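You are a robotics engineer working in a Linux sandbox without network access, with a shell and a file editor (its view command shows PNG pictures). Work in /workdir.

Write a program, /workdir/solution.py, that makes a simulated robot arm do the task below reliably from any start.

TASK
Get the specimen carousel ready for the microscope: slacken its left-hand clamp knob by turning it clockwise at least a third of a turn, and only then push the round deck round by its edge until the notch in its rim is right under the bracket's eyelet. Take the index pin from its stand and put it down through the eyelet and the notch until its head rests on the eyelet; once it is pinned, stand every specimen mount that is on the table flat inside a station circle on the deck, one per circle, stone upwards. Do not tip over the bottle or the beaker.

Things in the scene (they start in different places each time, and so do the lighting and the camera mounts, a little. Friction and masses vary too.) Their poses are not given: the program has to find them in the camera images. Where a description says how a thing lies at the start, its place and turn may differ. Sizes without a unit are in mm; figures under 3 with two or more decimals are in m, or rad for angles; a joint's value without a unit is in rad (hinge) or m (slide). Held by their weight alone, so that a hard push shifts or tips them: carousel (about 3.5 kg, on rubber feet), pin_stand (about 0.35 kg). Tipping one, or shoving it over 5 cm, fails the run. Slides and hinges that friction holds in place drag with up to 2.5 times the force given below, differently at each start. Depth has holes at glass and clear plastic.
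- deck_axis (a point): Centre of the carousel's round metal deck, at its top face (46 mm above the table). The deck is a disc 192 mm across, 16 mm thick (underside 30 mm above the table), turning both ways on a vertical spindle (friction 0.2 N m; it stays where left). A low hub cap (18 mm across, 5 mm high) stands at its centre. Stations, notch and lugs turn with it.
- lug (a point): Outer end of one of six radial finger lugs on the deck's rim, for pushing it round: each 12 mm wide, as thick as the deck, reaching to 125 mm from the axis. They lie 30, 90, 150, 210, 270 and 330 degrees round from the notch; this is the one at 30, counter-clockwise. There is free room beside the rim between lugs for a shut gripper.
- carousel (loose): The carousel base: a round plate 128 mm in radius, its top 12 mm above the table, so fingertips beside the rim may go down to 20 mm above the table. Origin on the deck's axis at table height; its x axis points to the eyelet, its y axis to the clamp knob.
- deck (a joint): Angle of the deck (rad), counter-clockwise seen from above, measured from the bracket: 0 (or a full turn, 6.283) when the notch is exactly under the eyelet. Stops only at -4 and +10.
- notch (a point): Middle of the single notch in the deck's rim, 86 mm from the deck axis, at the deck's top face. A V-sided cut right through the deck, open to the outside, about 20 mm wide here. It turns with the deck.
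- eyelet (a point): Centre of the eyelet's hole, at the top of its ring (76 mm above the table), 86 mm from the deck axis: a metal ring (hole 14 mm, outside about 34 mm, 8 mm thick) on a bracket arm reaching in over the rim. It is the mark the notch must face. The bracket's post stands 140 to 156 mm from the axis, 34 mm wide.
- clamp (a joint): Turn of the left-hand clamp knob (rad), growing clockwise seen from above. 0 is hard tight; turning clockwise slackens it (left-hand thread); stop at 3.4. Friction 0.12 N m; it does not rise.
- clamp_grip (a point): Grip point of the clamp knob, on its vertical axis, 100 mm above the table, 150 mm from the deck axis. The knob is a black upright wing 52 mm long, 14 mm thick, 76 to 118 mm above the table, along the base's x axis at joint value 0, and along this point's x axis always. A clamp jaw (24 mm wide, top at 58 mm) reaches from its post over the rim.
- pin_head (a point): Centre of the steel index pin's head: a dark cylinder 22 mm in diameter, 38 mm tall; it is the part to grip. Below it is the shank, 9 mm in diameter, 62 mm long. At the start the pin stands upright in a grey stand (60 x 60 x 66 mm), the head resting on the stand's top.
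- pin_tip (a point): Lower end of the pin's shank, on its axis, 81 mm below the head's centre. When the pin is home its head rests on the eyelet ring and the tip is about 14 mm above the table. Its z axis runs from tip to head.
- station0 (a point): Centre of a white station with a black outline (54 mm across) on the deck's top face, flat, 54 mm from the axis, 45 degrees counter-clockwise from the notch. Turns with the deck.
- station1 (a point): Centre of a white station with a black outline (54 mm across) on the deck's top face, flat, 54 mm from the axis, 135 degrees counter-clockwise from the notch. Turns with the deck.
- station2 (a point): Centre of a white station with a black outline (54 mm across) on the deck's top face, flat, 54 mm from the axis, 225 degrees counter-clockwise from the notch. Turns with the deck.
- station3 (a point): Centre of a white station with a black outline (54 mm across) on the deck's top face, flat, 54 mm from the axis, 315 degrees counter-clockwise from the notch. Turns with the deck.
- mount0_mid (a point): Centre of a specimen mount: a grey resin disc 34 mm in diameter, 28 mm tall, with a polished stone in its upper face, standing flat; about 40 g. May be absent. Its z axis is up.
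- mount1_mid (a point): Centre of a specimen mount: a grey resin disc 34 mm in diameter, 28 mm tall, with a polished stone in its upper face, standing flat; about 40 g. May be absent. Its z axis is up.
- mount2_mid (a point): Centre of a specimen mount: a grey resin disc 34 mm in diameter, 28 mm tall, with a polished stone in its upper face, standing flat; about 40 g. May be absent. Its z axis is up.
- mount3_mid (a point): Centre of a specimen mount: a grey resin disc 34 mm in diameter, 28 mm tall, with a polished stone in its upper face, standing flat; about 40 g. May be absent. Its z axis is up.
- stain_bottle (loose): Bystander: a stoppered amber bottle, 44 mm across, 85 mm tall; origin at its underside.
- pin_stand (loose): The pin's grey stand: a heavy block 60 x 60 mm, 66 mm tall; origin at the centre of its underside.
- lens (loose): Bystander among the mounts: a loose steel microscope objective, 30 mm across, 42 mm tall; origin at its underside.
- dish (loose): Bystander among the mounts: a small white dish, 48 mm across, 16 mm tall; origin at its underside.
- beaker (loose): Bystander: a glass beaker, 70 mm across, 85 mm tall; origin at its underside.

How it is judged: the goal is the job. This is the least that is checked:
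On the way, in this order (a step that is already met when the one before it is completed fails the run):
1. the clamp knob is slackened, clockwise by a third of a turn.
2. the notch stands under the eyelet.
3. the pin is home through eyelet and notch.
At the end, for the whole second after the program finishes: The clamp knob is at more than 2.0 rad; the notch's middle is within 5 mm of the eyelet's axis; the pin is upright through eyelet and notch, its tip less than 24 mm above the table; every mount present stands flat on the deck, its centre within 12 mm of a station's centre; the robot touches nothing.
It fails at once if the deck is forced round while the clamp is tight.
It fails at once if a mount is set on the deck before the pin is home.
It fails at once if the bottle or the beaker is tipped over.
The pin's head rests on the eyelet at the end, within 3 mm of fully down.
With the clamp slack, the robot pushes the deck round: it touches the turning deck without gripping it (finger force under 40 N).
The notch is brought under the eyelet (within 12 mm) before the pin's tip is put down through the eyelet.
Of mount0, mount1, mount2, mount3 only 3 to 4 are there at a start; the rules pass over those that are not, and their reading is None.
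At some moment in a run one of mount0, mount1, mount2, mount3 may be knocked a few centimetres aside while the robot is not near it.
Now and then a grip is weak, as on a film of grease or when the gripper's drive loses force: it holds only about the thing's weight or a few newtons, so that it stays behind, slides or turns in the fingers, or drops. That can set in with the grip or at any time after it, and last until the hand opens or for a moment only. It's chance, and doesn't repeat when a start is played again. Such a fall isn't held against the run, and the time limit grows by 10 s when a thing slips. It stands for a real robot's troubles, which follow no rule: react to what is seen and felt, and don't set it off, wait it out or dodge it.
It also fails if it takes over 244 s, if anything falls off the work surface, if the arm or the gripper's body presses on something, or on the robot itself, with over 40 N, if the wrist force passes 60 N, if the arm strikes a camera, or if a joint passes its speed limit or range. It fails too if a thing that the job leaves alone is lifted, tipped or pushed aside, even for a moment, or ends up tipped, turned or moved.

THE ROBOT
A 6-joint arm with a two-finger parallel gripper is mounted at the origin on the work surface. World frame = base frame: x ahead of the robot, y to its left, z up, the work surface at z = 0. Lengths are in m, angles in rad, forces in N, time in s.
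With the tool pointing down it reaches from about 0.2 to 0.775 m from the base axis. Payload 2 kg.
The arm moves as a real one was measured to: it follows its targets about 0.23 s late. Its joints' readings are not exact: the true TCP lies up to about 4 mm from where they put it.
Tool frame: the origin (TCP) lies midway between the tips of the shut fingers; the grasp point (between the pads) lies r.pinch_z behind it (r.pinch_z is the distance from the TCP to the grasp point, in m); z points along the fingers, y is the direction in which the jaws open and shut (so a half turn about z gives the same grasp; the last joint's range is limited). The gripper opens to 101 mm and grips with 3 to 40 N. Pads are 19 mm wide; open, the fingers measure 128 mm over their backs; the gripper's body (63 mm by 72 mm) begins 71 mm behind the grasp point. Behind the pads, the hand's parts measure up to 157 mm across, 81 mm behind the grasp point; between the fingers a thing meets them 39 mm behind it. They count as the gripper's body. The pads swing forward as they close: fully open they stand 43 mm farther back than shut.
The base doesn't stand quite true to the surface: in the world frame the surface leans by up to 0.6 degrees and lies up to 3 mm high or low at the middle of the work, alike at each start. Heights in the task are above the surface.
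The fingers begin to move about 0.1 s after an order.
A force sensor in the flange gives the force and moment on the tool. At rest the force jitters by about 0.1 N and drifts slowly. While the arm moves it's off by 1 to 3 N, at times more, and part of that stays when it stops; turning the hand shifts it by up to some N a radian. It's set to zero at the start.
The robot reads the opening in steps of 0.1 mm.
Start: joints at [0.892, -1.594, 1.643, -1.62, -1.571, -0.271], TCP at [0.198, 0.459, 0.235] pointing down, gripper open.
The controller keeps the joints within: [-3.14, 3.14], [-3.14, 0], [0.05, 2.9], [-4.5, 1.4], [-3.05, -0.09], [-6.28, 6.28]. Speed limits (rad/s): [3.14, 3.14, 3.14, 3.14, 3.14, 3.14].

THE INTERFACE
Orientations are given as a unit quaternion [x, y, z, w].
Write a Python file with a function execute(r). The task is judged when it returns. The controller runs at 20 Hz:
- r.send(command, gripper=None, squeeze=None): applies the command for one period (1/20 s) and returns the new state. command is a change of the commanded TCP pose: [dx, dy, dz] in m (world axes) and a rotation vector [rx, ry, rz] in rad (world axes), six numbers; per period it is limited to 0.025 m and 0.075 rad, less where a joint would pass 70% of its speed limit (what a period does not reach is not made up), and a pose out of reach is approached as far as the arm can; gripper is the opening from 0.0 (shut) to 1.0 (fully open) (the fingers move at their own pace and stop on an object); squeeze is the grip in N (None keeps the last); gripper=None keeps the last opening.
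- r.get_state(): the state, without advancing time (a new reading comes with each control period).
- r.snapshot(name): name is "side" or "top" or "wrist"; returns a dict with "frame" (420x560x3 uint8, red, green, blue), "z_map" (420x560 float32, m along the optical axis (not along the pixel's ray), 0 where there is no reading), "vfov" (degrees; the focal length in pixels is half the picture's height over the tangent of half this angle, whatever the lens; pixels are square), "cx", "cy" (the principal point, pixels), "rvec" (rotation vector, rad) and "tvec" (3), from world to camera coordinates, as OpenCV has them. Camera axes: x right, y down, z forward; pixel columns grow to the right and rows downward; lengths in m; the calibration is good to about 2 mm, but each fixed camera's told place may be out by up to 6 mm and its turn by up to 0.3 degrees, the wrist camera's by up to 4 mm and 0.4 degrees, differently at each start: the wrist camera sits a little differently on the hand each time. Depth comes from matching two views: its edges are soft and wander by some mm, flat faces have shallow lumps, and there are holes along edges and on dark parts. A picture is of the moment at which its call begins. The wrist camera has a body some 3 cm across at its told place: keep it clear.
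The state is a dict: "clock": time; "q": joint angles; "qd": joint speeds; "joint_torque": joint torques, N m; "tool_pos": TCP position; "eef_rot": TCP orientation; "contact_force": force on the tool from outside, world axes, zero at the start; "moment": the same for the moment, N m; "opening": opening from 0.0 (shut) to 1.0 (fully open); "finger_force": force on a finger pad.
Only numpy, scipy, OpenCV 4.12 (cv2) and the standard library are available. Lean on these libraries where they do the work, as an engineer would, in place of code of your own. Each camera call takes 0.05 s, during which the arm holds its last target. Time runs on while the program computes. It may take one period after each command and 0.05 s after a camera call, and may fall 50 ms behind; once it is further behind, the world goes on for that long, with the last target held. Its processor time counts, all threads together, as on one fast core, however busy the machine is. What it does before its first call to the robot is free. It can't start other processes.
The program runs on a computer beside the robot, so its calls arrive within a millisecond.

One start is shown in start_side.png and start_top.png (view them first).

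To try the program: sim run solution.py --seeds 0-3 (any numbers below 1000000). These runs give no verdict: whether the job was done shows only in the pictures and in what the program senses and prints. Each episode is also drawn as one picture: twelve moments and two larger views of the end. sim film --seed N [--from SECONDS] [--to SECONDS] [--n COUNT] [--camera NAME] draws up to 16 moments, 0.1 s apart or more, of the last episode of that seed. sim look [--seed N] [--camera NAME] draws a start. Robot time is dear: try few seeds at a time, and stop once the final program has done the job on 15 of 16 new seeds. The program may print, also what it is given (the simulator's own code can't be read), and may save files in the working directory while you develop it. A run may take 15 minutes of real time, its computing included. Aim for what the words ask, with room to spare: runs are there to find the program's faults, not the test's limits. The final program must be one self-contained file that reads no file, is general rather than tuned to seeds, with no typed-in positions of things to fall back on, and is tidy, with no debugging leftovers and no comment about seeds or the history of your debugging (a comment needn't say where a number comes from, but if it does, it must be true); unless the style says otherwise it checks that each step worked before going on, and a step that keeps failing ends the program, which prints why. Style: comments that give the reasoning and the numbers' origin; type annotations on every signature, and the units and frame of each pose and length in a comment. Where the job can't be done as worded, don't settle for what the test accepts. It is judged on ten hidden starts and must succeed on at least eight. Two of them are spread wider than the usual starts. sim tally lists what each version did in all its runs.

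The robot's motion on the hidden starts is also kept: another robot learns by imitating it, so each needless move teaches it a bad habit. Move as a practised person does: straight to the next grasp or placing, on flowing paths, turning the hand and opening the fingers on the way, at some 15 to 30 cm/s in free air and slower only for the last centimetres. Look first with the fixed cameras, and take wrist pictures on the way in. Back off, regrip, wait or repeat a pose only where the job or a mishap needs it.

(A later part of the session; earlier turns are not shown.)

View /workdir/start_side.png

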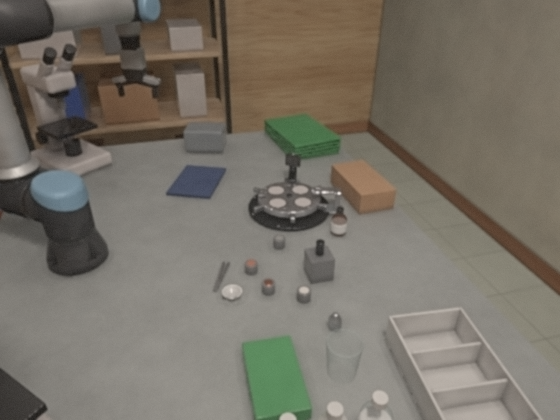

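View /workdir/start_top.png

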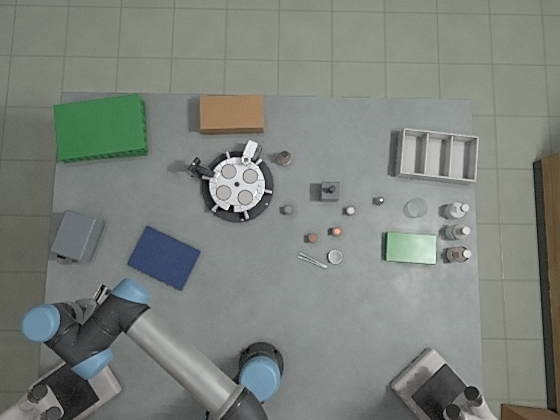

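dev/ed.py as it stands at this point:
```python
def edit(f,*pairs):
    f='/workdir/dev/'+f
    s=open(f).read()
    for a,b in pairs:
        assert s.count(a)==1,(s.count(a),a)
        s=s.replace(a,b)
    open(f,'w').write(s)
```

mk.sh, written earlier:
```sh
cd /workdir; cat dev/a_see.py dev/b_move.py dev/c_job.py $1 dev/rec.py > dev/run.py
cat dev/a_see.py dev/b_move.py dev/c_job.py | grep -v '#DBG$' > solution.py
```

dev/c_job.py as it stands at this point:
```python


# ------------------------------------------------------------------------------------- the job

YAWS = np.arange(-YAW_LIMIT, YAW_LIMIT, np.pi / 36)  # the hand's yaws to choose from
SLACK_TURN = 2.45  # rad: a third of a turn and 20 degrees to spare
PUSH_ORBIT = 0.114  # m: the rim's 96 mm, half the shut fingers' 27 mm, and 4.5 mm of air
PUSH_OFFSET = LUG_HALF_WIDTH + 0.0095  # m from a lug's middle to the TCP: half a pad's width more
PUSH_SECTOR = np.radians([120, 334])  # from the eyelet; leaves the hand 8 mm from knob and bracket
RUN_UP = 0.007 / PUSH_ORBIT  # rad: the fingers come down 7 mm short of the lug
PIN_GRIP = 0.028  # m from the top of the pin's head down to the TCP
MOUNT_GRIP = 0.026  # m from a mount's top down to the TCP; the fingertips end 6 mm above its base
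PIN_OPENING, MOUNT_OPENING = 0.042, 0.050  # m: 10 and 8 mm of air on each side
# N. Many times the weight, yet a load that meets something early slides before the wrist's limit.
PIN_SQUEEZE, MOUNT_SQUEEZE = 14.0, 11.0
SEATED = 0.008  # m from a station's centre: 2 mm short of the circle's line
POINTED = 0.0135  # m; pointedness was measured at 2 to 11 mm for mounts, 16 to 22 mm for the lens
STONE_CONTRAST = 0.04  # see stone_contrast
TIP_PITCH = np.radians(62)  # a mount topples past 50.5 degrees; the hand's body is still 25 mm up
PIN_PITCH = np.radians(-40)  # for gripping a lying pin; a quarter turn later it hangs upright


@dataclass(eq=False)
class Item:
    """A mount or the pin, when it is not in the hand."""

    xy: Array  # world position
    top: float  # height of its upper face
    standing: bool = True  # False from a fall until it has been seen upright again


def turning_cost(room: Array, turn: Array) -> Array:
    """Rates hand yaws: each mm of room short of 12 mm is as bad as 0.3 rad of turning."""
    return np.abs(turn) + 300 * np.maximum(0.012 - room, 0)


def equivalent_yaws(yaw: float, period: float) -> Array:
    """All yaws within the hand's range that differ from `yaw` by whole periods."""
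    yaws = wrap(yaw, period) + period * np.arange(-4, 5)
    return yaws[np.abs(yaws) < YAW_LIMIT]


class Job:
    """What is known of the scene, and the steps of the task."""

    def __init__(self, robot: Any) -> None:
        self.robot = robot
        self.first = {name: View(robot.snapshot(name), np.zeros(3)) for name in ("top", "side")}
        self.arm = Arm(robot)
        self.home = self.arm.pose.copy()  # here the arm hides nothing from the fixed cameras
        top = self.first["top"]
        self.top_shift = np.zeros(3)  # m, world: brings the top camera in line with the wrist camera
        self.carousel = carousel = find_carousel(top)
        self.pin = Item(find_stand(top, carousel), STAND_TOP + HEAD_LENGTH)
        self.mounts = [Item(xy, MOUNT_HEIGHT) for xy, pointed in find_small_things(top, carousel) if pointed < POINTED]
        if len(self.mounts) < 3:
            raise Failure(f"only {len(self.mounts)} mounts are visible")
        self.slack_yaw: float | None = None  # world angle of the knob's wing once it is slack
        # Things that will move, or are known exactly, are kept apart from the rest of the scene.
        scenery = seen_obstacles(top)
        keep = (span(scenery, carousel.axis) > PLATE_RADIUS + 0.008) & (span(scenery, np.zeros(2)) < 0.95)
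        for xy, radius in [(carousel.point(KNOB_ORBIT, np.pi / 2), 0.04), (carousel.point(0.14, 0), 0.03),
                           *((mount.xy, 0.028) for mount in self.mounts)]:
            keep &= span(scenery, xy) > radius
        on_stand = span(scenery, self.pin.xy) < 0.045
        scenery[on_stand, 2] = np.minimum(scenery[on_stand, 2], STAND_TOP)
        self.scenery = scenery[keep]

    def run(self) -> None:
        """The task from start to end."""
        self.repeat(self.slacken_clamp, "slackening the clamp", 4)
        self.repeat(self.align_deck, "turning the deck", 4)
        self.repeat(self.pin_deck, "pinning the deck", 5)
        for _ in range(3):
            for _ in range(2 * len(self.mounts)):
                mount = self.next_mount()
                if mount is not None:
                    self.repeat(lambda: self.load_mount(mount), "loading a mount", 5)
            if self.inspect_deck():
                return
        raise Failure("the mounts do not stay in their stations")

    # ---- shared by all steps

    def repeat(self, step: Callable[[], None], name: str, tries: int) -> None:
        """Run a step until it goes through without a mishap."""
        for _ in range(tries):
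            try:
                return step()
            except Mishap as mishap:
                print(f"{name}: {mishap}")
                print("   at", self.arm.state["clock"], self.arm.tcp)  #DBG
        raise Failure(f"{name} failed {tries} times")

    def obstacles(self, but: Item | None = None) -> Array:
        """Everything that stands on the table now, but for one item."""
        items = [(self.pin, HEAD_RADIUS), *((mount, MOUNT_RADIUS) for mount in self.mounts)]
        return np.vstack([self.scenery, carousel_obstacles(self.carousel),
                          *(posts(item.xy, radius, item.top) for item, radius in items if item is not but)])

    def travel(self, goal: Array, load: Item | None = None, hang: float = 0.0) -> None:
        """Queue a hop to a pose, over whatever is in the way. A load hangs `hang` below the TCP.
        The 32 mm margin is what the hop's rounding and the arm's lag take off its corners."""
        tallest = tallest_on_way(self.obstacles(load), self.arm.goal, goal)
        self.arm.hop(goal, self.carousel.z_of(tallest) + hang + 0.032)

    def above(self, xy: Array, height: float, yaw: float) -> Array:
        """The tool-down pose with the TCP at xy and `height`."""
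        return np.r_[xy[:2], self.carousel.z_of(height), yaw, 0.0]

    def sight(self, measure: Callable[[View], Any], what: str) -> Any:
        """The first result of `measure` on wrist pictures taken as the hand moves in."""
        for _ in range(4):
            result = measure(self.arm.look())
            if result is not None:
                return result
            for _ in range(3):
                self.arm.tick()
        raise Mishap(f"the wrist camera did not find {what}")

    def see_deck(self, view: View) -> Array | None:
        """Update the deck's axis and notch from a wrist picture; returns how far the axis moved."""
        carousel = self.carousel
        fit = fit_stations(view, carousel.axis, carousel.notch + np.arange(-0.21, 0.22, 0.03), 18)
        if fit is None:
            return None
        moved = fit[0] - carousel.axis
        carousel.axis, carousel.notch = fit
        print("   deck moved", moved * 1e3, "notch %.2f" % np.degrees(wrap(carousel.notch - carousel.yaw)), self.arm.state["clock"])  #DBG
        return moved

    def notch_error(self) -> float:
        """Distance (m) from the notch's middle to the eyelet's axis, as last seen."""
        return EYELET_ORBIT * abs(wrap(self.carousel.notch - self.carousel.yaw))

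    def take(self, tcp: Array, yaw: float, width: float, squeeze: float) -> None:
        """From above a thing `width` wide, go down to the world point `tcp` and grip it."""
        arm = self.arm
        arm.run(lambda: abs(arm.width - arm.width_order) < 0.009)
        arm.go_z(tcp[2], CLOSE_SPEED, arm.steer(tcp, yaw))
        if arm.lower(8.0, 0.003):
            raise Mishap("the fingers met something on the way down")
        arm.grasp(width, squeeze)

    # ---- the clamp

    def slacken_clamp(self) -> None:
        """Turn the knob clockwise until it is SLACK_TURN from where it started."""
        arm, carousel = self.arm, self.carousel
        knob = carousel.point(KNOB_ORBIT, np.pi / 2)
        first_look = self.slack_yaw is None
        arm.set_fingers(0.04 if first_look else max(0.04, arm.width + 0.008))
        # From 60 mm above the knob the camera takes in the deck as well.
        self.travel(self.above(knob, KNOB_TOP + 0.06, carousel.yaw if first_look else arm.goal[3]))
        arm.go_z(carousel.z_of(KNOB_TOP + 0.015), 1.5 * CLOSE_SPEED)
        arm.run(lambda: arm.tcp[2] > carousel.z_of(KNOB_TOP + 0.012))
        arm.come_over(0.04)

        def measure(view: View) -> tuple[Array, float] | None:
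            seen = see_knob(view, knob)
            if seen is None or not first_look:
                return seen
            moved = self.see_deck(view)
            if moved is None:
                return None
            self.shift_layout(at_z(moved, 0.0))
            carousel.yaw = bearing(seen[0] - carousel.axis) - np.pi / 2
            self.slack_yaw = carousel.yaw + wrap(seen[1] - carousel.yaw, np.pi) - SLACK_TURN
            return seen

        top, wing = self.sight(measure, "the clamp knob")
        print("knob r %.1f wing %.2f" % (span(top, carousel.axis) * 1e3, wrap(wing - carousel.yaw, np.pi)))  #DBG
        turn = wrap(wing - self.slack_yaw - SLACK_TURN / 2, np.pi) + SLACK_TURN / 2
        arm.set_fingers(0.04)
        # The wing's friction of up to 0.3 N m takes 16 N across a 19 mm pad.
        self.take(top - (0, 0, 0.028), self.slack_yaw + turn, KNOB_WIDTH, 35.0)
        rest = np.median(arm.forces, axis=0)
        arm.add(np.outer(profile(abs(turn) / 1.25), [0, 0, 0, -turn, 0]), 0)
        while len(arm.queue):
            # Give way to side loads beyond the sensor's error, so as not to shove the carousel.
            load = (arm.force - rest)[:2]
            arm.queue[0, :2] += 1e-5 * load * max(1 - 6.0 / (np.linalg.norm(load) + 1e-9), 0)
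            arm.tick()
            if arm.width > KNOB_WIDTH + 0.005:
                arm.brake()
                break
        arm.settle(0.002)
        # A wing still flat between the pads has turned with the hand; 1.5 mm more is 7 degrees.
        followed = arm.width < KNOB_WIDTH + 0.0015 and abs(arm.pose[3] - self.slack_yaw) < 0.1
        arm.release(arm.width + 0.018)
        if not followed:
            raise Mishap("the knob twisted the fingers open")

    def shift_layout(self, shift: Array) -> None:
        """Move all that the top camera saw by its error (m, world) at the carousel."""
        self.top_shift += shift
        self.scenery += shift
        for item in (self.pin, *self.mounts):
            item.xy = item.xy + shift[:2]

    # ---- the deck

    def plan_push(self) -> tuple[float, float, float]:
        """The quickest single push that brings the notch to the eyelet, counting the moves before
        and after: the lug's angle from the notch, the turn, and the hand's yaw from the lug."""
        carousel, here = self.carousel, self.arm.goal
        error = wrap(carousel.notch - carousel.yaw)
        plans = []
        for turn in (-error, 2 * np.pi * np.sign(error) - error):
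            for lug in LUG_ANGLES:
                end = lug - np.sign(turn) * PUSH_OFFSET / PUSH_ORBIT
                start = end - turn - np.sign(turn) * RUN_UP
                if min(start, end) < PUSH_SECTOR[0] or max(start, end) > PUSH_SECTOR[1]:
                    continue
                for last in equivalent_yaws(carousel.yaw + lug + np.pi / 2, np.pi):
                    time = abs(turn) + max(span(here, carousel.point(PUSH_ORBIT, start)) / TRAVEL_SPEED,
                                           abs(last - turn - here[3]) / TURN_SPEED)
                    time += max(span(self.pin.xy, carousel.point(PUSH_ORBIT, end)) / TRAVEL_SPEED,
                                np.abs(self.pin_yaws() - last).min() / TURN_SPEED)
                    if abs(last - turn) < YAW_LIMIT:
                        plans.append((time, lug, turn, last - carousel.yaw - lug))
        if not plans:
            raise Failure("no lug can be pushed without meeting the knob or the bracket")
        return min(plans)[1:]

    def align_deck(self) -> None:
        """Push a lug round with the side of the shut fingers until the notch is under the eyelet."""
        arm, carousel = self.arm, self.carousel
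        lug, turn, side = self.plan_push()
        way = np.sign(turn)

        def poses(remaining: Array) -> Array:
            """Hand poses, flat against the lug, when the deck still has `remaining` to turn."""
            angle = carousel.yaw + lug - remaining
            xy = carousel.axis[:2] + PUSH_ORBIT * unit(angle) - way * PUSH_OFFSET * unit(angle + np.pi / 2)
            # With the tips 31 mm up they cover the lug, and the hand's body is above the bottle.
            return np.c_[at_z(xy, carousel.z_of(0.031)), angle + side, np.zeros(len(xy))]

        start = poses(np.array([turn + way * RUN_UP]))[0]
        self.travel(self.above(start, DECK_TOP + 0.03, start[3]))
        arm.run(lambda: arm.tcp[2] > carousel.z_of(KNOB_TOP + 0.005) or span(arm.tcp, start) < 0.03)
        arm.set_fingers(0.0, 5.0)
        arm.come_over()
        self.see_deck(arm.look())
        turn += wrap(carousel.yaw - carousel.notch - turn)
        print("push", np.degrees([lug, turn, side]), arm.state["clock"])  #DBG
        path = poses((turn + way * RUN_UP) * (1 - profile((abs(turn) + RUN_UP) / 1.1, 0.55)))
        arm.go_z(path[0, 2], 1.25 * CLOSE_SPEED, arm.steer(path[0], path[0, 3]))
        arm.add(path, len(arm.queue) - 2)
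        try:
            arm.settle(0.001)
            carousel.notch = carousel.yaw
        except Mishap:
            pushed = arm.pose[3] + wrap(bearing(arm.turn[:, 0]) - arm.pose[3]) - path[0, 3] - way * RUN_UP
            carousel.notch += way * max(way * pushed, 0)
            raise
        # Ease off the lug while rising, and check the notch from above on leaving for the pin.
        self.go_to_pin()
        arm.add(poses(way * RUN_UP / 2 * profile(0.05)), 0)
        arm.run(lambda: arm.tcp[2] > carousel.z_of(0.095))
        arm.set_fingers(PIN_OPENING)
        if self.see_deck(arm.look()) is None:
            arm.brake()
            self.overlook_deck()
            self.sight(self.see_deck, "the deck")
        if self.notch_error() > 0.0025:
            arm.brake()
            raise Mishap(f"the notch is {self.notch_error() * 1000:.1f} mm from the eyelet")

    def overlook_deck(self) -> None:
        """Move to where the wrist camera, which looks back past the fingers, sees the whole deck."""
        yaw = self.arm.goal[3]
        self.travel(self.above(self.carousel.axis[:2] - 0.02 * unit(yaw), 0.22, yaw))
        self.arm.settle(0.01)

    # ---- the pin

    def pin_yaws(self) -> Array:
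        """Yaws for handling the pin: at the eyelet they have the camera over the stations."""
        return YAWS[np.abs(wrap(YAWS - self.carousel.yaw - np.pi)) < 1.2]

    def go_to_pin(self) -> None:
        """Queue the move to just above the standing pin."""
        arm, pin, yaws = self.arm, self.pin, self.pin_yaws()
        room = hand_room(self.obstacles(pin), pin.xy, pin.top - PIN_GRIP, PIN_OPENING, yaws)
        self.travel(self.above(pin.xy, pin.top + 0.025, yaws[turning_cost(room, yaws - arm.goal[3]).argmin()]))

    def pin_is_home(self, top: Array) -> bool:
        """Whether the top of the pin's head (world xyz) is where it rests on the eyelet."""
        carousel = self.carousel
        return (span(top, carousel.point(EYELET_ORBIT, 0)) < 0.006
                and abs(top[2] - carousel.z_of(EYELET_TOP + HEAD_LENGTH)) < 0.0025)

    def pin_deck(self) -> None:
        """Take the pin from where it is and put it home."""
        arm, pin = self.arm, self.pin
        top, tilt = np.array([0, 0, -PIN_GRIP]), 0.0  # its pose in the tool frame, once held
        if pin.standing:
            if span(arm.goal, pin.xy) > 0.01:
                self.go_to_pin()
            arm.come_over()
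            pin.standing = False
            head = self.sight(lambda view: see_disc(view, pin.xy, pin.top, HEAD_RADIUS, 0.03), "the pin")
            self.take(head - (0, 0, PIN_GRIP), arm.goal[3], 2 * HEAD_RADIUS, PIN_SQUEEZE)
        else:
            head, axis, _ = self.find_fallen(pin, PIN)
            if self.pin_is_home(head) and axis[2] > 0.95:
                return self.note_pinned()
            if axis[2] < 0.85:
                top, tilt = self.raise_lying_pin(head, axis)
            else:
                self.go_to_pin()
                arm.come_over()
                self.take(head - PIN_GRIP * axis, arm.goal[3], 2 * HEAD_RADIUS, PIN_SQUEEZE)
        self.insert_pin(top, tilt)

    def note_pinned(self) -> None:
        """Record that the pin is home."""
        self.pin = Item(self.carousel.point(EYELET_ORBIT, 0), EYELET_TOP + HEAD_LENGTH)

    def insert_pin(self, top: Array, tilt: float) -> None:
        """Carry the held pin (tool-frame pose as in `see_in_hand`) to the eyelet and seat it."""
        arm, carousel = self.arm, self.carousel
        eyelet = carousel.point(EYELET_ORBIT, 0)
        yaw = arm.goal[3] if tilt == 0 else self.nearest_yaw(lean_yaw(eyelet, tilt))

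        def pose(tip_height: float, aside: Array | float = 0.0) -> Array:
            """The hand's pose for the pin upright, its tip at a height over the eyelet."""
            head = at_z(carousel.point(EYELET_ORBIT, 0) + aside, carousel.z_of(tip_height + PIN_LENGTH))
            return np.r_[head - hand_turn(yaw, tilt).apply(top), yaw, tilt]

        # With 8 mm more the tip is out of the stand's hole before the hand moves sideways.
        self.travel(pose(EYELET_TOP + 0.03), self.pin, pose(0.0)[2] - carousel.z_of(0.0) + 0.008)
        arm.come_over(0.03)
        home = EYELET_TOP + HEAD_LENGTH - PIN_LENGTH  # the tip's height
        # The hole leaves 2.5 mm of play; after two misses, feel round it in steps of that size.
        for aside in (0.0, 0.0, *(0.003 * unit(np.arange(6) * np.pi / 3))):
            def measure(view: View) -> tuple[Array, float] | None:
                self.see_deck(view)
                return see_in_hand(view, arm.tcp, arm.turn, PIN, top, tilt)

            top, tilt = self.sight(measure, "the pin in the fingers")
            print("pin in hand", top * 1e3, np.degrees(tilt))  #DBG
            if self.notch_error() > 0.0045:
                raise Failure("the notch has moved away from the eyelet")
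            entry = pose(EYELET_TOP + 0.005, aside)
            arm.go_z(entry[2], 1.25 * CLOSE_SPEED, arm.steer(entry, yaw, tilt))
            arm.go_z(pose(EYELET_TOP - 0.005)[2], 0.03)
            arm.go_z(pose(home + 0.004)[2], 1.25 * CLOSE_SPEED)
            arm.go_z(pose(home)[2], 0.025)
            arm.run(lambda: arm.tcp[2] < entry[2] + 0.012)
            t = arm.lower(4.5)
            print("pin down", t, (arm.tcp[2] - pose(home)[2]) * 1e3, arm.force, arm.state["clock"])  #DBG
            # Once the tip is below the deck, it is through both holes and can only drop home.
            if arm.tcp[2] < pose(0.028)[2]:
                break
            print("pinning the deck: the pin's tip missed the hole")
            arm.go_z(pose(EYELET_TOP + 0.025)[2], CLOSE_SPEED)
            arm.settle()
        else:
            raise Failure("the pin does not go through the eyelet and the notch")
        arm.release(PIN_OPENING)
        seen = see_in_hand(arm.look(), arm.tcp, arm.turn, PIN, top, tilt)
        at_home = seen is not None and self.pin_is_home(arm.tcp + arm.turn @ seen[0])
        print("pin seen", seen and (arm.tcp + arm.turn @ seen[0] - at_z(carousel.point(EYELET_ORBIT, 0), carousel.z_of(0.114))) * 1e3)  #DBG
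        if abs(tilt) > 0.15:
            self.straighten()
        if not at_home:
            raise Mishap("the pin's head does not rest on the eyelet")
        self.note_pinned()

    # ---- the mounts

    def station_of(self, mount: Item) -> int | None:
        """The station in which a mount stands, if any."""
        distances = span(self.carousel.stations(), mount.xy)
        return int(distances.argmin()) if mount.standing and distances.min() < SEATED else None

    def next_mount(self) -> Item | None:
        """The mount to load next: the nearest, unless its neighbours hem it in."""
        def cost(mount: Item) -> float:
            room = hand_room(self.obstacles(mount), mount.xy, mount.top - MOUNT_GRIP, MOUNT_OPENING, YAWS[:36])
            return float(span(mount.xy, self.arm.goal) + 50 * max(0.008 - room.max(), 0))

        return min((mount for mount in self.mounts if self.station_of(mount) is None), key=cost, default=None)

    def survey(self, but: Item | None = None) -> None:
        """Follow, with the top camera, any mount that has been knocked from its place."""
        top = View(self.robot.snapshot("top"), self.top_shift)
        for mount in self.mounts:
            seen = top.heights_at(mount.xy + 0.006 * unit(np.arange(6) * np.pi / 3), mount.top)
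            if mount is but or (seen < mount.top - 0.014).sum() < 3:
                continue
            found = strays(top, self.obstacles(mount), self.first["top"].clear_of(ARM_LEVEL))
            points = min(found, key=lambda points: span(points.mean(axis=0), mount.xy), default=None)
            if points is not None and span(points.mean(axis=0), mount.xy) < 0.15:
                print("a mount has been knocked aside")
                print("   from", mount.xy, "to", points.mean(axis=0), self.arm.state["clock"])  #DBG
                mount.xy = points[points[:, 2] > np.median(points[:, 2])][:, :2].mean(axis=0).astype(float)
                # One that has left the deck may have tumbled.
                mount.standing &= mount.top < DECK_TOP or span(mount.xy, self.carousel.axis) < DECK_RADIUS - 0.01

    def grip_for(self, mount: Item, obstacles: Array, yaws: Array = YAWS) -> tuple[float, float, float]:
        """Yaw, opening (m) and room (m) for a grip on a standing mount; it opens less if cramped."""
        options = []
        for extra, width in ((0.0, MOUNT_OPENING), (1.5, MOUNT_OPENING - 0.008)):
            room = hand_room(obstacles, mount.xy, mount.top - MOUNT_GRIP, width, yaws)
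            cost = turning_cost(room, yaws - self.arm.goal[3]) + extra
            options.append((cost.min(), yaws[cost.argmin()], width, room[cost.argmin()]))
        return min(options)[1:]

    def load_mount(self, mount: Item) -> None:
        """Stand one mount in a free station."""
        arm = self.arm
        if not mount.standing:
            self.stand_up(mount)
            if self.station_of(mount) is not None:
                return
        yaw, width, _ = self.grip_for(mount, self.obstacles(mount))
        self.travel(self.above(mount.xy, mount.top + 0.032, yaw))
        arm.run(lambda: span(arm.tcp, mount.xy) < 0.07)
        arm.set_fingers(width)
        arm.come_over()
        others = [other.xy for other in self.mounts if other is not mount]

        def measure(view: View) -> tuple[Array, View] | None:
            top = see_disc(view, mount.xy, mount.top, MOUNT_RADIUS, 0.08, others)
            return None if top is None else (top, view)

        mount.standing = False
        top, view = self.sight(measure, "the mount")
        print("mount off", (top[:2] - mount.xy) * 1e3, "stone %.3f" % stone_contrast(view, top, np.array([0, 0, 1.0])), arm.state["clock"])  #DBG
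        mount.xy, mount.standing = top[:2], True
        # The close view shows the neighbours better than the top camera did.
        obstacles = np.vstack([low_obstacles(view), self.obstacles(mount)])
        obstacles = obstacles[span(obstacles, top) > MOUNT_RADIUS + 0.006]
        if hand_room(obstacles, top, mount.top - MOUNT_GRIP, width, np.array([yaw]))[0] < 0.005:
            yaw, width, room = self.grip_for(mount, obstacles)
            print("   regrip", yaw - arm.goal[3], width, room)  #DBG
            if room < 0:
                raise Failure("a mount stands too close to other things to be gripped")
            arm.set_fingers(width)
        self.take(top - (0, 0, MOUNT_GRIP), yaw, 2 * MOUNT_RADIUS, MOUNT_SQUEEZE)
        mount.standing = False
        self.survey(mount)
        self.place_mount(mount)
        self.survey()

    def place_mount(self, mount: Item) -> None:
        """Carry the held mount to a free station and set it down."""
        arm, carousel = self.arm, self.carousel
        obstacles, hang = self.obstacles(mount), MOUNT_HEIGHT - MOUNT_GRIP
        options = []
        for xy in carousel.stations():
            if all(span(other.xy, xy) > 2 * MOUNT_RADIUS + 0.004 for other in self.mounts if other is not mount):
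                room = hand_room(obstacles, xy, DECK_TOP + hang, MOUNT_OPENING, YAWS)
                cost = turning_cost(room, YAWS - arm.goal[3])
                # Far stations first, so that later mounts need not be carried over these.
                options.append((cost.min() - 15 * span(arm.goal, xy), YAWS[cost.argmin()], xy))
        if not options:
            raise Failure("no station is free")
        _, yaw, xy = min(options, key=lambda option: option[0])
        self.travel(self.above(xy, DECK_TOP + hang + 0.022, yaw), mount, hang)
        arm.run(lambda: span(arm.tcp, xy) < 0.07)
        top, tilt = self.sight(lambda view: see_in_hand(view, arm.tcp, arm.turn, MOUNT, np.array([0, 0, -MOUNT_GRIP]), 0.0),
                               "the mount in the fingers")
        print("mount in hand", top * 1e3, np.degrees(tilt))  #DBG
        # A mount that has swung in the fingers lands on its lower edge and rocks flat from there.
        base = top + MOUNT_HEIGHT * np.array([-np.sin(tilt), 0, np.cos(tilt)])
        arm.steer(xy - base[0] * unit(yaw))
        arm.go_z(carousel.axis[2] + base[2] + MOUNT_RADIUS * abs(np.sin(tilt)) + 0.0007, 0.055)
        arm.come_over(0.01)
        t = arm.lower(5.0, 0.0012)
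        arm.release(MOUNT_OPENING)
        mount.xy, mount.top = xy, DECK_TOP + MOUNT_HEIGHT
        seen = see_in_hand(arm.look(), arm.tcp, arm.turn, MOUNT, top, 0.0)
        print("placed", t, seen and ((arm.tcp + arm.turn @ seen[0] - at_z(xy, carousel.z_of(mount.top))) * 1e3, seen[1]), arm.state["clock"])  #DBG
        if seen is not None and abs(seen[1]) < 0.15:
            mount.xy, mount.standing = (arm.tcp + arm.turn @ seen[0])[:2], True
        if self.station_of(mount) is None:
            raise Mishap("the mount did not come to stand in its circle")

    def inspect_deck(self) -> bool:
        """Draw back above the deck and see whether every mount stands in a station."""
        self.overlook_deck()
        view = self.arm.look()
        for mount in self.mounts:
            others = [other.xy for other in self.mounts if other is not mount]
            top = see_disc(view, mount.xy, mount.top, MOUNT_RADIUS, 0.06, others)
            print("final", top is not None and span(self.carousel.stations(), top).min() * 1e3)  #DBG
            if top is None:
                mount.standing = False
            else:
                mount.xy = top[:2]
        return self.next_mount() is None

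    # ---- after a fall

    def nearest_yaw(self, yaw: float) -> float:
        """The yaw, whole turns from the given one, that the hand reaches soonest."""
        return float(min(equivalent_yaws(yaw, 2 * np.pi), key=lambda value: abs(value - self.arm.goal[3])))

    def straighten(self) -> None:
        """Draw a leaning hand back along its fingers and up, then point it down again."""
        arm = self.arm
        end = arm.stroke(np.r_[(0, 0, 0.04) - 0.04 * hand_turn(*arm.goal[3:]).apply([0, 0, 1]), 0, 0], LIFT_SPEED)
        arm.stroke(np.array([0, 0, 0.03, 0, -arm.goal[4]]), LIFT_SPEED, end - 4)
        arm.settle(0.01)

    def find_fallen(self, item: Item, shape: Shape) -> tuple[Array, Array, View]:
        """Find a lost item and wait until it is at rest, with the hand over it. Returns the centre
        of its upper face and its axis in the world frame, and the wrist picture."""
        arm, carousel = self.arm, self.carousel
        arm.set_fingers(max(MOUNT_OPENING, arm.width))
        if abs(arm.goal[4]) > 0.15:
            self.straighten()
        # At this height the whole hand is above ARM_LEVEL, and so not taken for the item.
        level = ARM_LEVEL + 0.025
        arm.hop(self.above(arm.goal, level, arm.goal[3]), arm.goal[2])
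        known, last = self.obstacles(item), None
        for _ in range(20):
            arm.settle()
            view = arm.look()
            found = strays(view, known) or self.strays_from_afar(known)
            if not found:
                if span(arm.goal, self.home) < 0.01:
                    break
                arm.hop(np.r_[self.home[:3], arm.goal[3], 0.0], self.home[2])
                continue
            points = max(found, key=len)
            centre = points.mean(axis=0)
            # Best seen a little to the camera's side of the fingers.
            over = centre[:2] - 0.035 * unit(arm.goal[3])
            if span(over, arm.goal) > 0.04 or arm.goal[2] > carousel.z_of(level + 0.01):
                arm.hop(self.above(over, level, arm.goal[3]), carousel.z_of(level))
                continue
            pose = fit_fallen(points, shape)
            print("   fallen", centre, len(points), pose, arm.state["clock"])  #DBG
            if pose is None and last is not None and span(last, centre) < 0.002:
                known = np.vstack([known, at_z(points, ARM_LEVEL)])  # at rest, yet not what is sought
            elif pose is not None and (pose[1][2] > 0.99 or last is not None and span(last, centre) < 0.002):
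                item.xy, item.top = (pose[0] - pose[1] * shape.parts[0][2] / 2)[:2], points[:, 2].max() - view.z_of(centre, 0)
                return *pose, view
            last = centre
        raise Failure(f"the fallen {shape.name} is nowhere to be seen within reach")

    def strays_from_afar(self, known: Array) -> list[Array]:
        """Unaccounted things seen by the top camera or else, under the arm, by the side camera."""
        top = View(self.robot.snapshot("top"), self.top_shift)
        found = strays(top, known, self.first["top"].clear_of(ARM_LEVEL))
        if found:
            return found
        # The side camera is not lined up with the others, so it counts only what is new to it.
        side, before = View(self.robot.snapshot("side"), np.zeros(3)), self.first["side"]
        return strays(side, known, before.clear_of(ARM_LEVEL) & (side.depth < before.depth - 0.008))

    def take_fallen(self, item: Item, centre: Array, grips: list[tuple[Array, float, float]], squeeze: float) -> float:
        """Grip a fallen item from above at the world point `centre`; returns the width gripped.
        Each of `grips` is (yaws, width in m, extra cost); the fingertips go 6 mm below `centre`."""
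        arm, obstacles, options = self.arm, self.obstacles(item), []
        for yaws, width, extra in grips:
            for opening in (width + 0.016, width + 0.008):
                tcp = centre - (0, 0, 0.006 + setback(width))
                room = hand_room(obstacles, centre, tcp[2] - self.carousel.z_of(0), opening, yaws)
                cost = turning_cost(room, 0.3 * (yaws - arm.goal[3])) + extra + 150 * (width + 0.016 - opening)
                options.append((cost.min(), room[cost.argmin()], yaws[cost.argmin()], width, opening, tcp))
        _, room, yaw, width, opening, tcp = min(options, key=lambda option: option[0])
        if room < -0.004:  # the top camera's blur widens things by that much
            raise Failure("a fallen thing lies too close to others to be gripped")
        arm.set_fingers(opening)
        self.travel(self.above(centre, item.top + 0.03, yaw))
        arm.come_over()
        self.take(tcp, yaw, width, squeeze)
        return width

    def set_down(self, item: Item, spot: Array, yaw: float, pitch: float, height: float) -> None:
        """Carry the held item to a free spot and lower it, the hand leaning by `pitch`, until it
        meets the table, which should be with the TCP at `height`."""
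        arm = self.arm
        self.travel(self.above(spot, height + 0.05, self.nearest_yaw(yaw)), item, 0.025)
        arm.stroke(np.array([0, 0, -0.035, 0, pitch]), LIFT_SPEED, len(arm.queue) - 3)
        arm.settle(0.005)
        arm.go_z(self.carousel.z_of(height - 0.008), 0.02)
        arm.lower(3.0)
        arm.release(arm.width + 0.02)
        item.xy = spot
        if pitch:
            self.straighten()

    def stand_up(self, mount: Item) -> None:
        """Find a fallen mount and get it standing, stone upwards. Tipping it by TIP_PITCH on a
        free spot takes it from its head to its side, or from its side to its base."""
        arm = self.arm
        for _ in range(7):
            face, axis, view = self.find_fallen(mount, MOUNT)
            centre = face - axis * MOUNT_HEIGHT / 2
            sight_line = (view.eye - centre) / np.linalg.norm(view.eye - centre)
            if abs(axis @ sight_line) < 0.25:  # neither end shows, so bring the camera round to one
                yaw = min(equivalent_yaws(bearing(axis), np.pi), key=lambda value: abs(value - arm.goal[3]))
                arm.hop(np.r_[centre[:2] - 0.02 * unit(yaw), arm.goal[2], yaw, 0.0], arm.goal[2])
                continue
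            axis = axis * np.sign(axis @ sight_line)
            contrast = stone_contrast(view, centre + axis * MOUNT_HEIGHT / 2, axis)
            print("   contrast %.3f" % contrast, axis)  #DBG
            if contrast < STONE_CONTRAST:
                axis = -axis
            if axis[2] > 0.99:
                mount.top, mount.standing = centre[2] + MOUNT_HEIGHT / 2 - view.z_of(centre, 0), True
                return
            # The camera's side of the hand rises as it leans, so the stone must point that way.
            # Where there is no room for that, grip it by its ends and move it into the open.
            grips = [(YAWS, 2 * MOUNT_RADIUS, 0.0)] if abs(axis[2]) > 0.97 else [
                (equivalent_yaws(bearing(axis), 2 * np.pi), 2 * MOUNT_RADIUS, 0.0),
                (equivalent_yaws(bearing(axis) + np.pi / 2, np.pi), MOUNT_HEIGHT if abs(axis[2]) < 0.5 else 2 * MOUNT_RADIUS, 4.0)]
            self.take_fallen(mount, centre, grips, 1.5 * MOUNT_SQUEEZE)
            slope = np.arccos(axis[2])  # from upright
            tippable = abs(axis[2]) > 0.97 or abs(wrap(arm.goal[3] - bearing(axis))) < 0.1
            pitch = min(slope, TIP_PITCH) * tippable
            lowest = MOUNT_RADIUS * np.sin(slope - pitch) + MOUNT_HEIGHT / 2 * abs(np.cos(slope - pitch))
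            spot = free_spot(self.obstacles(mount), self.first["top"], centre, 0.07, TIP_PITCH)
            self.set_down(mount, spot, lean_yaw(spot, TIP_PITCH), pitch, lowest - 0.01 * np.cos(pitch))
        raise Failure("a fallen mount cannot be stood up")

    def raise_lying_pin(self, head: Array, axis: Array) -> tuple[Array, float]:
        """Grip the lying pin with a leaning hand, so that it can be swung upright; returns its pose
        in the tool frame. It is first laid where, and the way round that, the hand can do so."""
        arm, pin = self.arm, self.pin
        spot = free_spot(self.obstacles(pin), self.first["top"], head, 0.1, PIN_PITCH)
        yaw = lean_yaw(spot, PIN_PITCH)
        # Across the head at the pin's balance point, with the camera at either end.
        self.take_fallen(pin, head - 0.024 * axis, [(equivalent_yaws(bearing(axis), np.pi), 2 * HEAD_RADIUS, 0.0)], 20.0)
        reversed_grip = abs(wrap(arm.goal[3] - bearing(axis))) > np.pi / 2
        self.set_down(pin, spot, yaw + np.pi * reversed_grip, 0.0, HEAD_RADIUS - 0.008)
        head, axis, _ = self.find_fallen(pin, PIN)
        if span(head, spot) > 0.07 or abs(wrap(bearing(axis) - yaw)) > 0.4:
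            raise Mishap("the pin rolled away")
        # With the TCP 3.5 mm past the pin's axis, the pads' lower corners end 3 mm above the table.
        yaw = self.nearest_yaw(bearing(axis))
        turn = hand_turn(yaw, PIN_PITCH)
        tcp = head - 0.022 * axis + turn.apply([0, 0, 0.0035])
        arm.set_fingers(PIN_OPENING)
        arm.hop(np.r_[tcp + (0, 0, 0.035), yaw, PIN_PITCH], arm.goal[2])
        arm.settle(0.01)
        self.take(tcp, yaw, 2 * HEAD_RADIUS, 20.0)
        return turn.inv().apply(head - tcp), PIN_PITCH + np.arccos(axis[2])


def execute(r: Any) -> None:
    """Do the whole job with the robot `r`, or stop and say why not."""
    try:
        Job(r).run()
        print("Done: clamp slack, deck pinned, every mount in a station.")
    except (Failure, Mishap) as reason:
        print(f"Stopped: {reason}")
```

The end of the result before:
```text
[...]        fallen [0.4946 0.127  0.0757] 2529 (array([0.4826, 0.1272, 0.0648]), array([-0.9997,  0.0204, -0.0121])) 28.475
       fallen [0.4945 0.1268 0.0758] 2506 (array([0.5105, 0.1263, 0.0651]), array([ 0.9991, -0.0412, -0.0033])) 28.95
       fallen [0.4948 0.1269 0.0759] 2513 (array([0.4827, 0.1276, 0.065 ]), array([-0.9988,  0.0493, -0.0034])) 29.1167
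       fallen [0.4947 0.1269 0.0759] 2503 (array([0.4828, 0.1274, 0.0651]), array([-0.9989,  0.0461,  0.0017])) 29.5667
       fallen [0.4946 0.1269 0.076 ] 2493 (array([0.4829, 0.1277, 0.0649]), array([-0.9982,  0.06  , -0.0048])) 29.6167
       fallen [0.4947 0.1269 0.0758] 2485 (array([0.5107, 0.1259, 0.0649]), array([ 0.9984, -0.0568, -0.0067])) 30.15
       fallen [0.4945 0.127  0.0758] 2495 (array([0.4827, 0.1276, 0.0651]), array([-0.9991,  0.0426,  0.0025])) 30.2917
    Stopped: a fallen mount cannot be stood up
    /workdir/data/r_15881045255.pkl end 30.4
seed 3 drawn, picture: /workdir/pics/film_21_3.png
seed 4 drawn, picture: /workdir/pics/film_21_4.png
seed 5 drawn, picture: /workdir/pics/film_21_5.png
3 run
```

```bash
cd /workdir; python3 - <<'E'
import sys; sys.path.insert(0,'dev')
from ed import edit
edit('c_job.py',('''            # Best seen a little to the camera's side of the fingers.
            over = centre[:2] - 0.035 * unit(arm.goal[3])
            if span(over, arm.goal) > 0.04 or arm.goal[2] > carousel.z_of(level + 0.01):
                arm.hop(self.above(over, level, arm.goal[3]), carousel.z_of(level))
''','''            if span(centre, arm.goal) > 0.05 or arm.goal[2] > carousel.z_of(level + 0.01):
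                arm.hop(self.above(centre, level, arm.goal[3]), carousel.z_of(level))
'''),("centre[:2] - 0.02 * unit(yaw), arm.goal[2]","centre[:2] + 0.02 * unit(yaw), arm.goal[2]"),("for _ in range(7):","for _ in range(9):"))
E
sh dev/mk.sh dev/hook_m.py; sim run dev/run.py --seeds 3-5 | grep -v "in hand\|deck moved"
```

```text
seed 3: ran (59.79 s, 0.24 s of it while the program computed)
  peaks (forces smoothed over 0.04 s; joint_speed as a share of its limit): {'wrist_N': 15.2, 'joint_speed': 0.52}
  printed:
    knob r 149.3 wing -0.12
    push [ 210.      -80.6455 -450.    ] 7.9583
    pin down False 0.8324509495327426 [-0.6381  0.1536 -0.8265] 19.8583
    pin seen [-0.109   0.0883  0.0363]
    mount off [0.248  0.3895] stone 0.118 21.8583
    HOOK drop 24.7583 [ 0.5297 -0.0127  0.1475]
    loading a mount: the load slipped out of the fingers
       at 25.1083 [0.5657 0.0737 0.1511]
       fallen [ 0.4979 -0.0537  0.0302] 1823 (array([ 0.4989, -0.0696,  0.0195]), array([ 0.0385, -0.9991, -0.0202])) 27.2583
       fallen [ 0.4979 -0.0536  0.03  ] 1827 (array([ 0.4988, -0.0697,  0.0194]), array([ 0.0356, -0.9991, -0.0231])) 27.3667
       contrast 0.075 [-0.0356  0.9991  0.0231]
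    Stopped: the fallen mount is nowhere to be seen within reach
    /workdir/data/r_15941596673.pkl end 58.425
seed 4: stopped at 31.46 s: the program stopped with an error, or used up its computing time (31.46 s, 0.41 s of it while the program computed)
  peaks (forces smoothed over 0.04 s; joint_speed as a share of its limit): {'wrist_N': 8.56, 'joint_speed': 0.48}
  printed:
    /workdir/dev/run.py:823: RuntimeWarning: invalid value encountered in arcsin
      yaw += 0.5 * (bearing(wrist) - np.arcsin(0.133 / np.linalg.norm(wrist)) + np.pi / 2 - yaw)
    Traceback (most recent call last):
      File "/workdir/dev/run.py", line 1522, in execute
        try: _execute(q)
             ~~~~~~~~^^^
      File "/workdir/dev/run.py", line 1492, in execute
        Job(r).run()
        ~~~~~~~~~~^^
      File "/workdir/dev/run.py", line 921, in run
        self.repeat(lambda: self.load_mount(mount), "loading a mount", 5)
        ~~~~~~~~~~~^^^^^^^^^^^^^^^^^^^^^^^^^^^^^^^^^^^^^^^^^^^^^^^^^^^^^^
      File "/workdir/dev/run.py", line 932, in repeat
        return step()
      File "/workdir/dev/run.py", line 921, in <lambda>
        self.repeat(lambda: self.load_mount(mount), "loading a mount", 5)
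                            ~~~~~~~~~~~~~~~^^^^^^^
      File "/workdir/dev/run.py", line 1259, in load_mount
        self.stand_up(mount)
        ~~~~~~~~~~~~~^^^^^^^
      File "/workdir/dev/run.py", line 1462, in stand_up
        self.set_down(mount, spot, lean_yaw(spot, TIP_PITCH), pitch, lowest - 0.01 * np.cos(pitch))
        ~~~~~~~~~~~~~^^^^^^^^^^^^^^^^^^^^^^^^^^^^^^^^^^^^^^^^^^^^^^^^^^^^^^^^^^^^^^^^^^^^^^^^^^^^^^
      File "/workdir/dev/run.py", line 1421, in set_down
        self.travel(self.above(spot, height + 0.05, self.nearest_yaw(yaw)), item, 0.025)
                                                    ~~~~~~~~~~~~~~~~^^^^^
      File "/workdir/dev/run.py", line 1344, in nearest_yaw
        return float(min(equivalent_yaws(yaw, 2 * np.pi), key=lambda value: abs(value - self.arm.goal[3])))
                     ~~~^^^^^^^^^^^^^^^^^^^^^^^^^^^^^^^^^^^^^^^^^^^^^^^^^^^^^^^^^^^^^^^^^^^^^^^^^^^^^^^^^^
    ValueError: min() iterable argument is empty
    knob r 149.0 wing -0.10
    push [ 330.     154.128 -270.   ] 7.975
    pin down False 0.8440122870757433 [ 0.6074 -0.0225 -0.6367] 19.175
    pin seen [-0.2845 -1.1445 -0.3157]
    mount off [ 3.3483 -0.0329] stone 0.425 21.075
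    HOOK drop 23.975 [ 0.5555 -0.1025  0.1186]
    loading a mount: the load slipped out of the fingers
       at 24.325 [ 0.5539 -0.0056  0.1195]
       fallen [ 0.4958 -0.0196  0.0295] 1601 (array([ 0.4811, -0.0212,  0.0187]), array([-0.9919,  0.1261,  0.0122])) 26.275
       fallen [ 0.4957 -0.02    0.0296] 1572 (array([ 0.5093, -0.0251,  0.0184]), array([ 0.9904, -0.1377, -0.013 ])) 26.375
       fallen [ 0.4977 -0.0225  0.0285] 1696 (array([ 0.4812, -0.0204,  0.0183]), array([-0.9902,  0.1389, -0.0105])) 28.1417
       fallen [ 0.4976 -0.0228  0.0287] 1695 (array([ 0.5088, -0.024 ,  0.0186]), array([ 0.9936, -0.1126,  0.002 ])) 28.275
       contrast 0.040 [ 0.9936 -0.1126  0.002 ]
    /workdir/data/r_15941458889.pkl end 31.4583
seed 5: stopped at 29.01 s: the program stopped with an error, or used up its computing time (29.01 s, 0.21 s of it while the program computed)
  peaks (forces smoothed over 0.04 s; joint_speed as a share of its limit): {'wrist_N': 11.22, 'joint_speed': 0.41}
  printed:
    /workdir/dev/run.py:823: RuntimeWarning: invalid value encountered in arcsin
      yaw += 0.5 * (bearing(wrist) - np.arcsin(0.133 / np.linalg.norm(wrist)) + np.pi / 2 - yaw)
    Traceback (most recent call last):
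      File "/workdir/dev/run.py", line 1522, in execute
        try: _execute(q)
             ~~~~~~~~^^^
      File "/workdir/dev/run.py", line 1492, in execute
        Job(r).run()
        ~~~~~~~~~~^^
      File "/workdir/dev/run.py", line 921, in run
        self.repeat(lambda: self.load_mount(mount), "loading a mount", 5)
        ~~~~~~~~~~~^^^^^^^^^^^^^^^^^^^^^^^^^^^^^^^^^^^^^^^^^^^^^^^^^^^^^^
      File "/workdir/dev/run.py", line 932, in repeat
        return step()
      File "/workdir/dev/run.py", line 921, in <lambda>
        self.repeat(lambda: self.load_mount(mount), "loading a mount", 5)
                            ~~~~~~~~~~~~~~~^^^^^^^
      File "/workdir/dev/run.py", line 1259, in load_mount
        self.stand_up(mount)
        ~~~~~~~~~~~~~^^^^^^^
      File "/workdir/dev/run.py", line 1462, in stand_up
        self.set_down(mount, spot, lean_yaw(spot, TIP_PITCH), pitch, lowest - 0.01 * np.cos(pitch))
        ~~~~~~~~~~~~~^^^^^^^^^^^^^^^^^^^^^^^^^^^^^^^^^^^^^^^^^^^^^^^^^^^^^^^^^^^^^^^^^^^^^^^^^^^^^^
      File "/workdir/dev/run.py", line 1421, in set_down
        self.travel(self.above(spot, height + 0.05, self.nearest_yaw(yaw)), item, 0.025)
                                                    ~~~~~~~~~~~~~~~~^^^^^
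      File "/workdir/dev/run.py", line 1344, in nearest_yaw
        return float(min(equivalent_yaws(yaw, 2 * np.pi), key=lambda value: abs(value - self.arm.goal[3])))
                     ~~~^^^^^^^^^^^^^^^^^^^^^^^^^^^^^^^^^^^^^^^^^^^^^^^^^^^^^^^^^^^^^^^^^^^^^^^^^^^^^^^^^^
    ValueError: min() iterable argument is empty
    knob r 150.4 wing -0.09
    push [ 210.      -70.5447 -450.    ] 7.8
    pin down False 0.8414809246223842 [-1.4568 -1.3868 -0.5018] 18.3
    pin seen [ 0.2869 -0.6575 -0.0654]
    mount off [4.1756 1.3967] stone 0.453 19.7
    HOOK drop 22.7 [0.584  0.0706 0.1197]
    loading a mount: the load slipped out of the fingers
       at 23.1 [0.5197 0.1542 0.1172]
       fallen [0.4972 0.1322 0.0759] 2124 (array([0.5106, 0.1282, 0.0652]), array([ 0.9995, -0.0304,  0.0083])) 25.0
       fallen [0.4973 0.1319 0.076 ] 2131 (array([0.4823, 0.1291, 0.0651]), array([-0.9992,  0.0403,  0.    ])) 25.1083
       fallen [0.494  0.1279 0.0753] 2303 (array([0.511 , 0.1274, 0.0653]), array([ 0.9998, -0.0198, -0.008 ])) 27.025
       fallen [0.494  0.128  0.0753] 2292 (array([0.5111, 0.1274, 0.0652]), array([ 0.9996, -0.0272, -0.0077])) 27.075
       contrast 0.348 [-0.9996  0.0272  0.0077]
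    /workdir/data/r_15941367899.pkl end 29.0083
seed 3 drawn, picture: /workdir/pics/film_24_3.png
seed 4 drawn, picture: /workdir/pics/film_24_4.png
seed 5 drawn, picture: /workdir/pics/film_24_5.png
3 run
```

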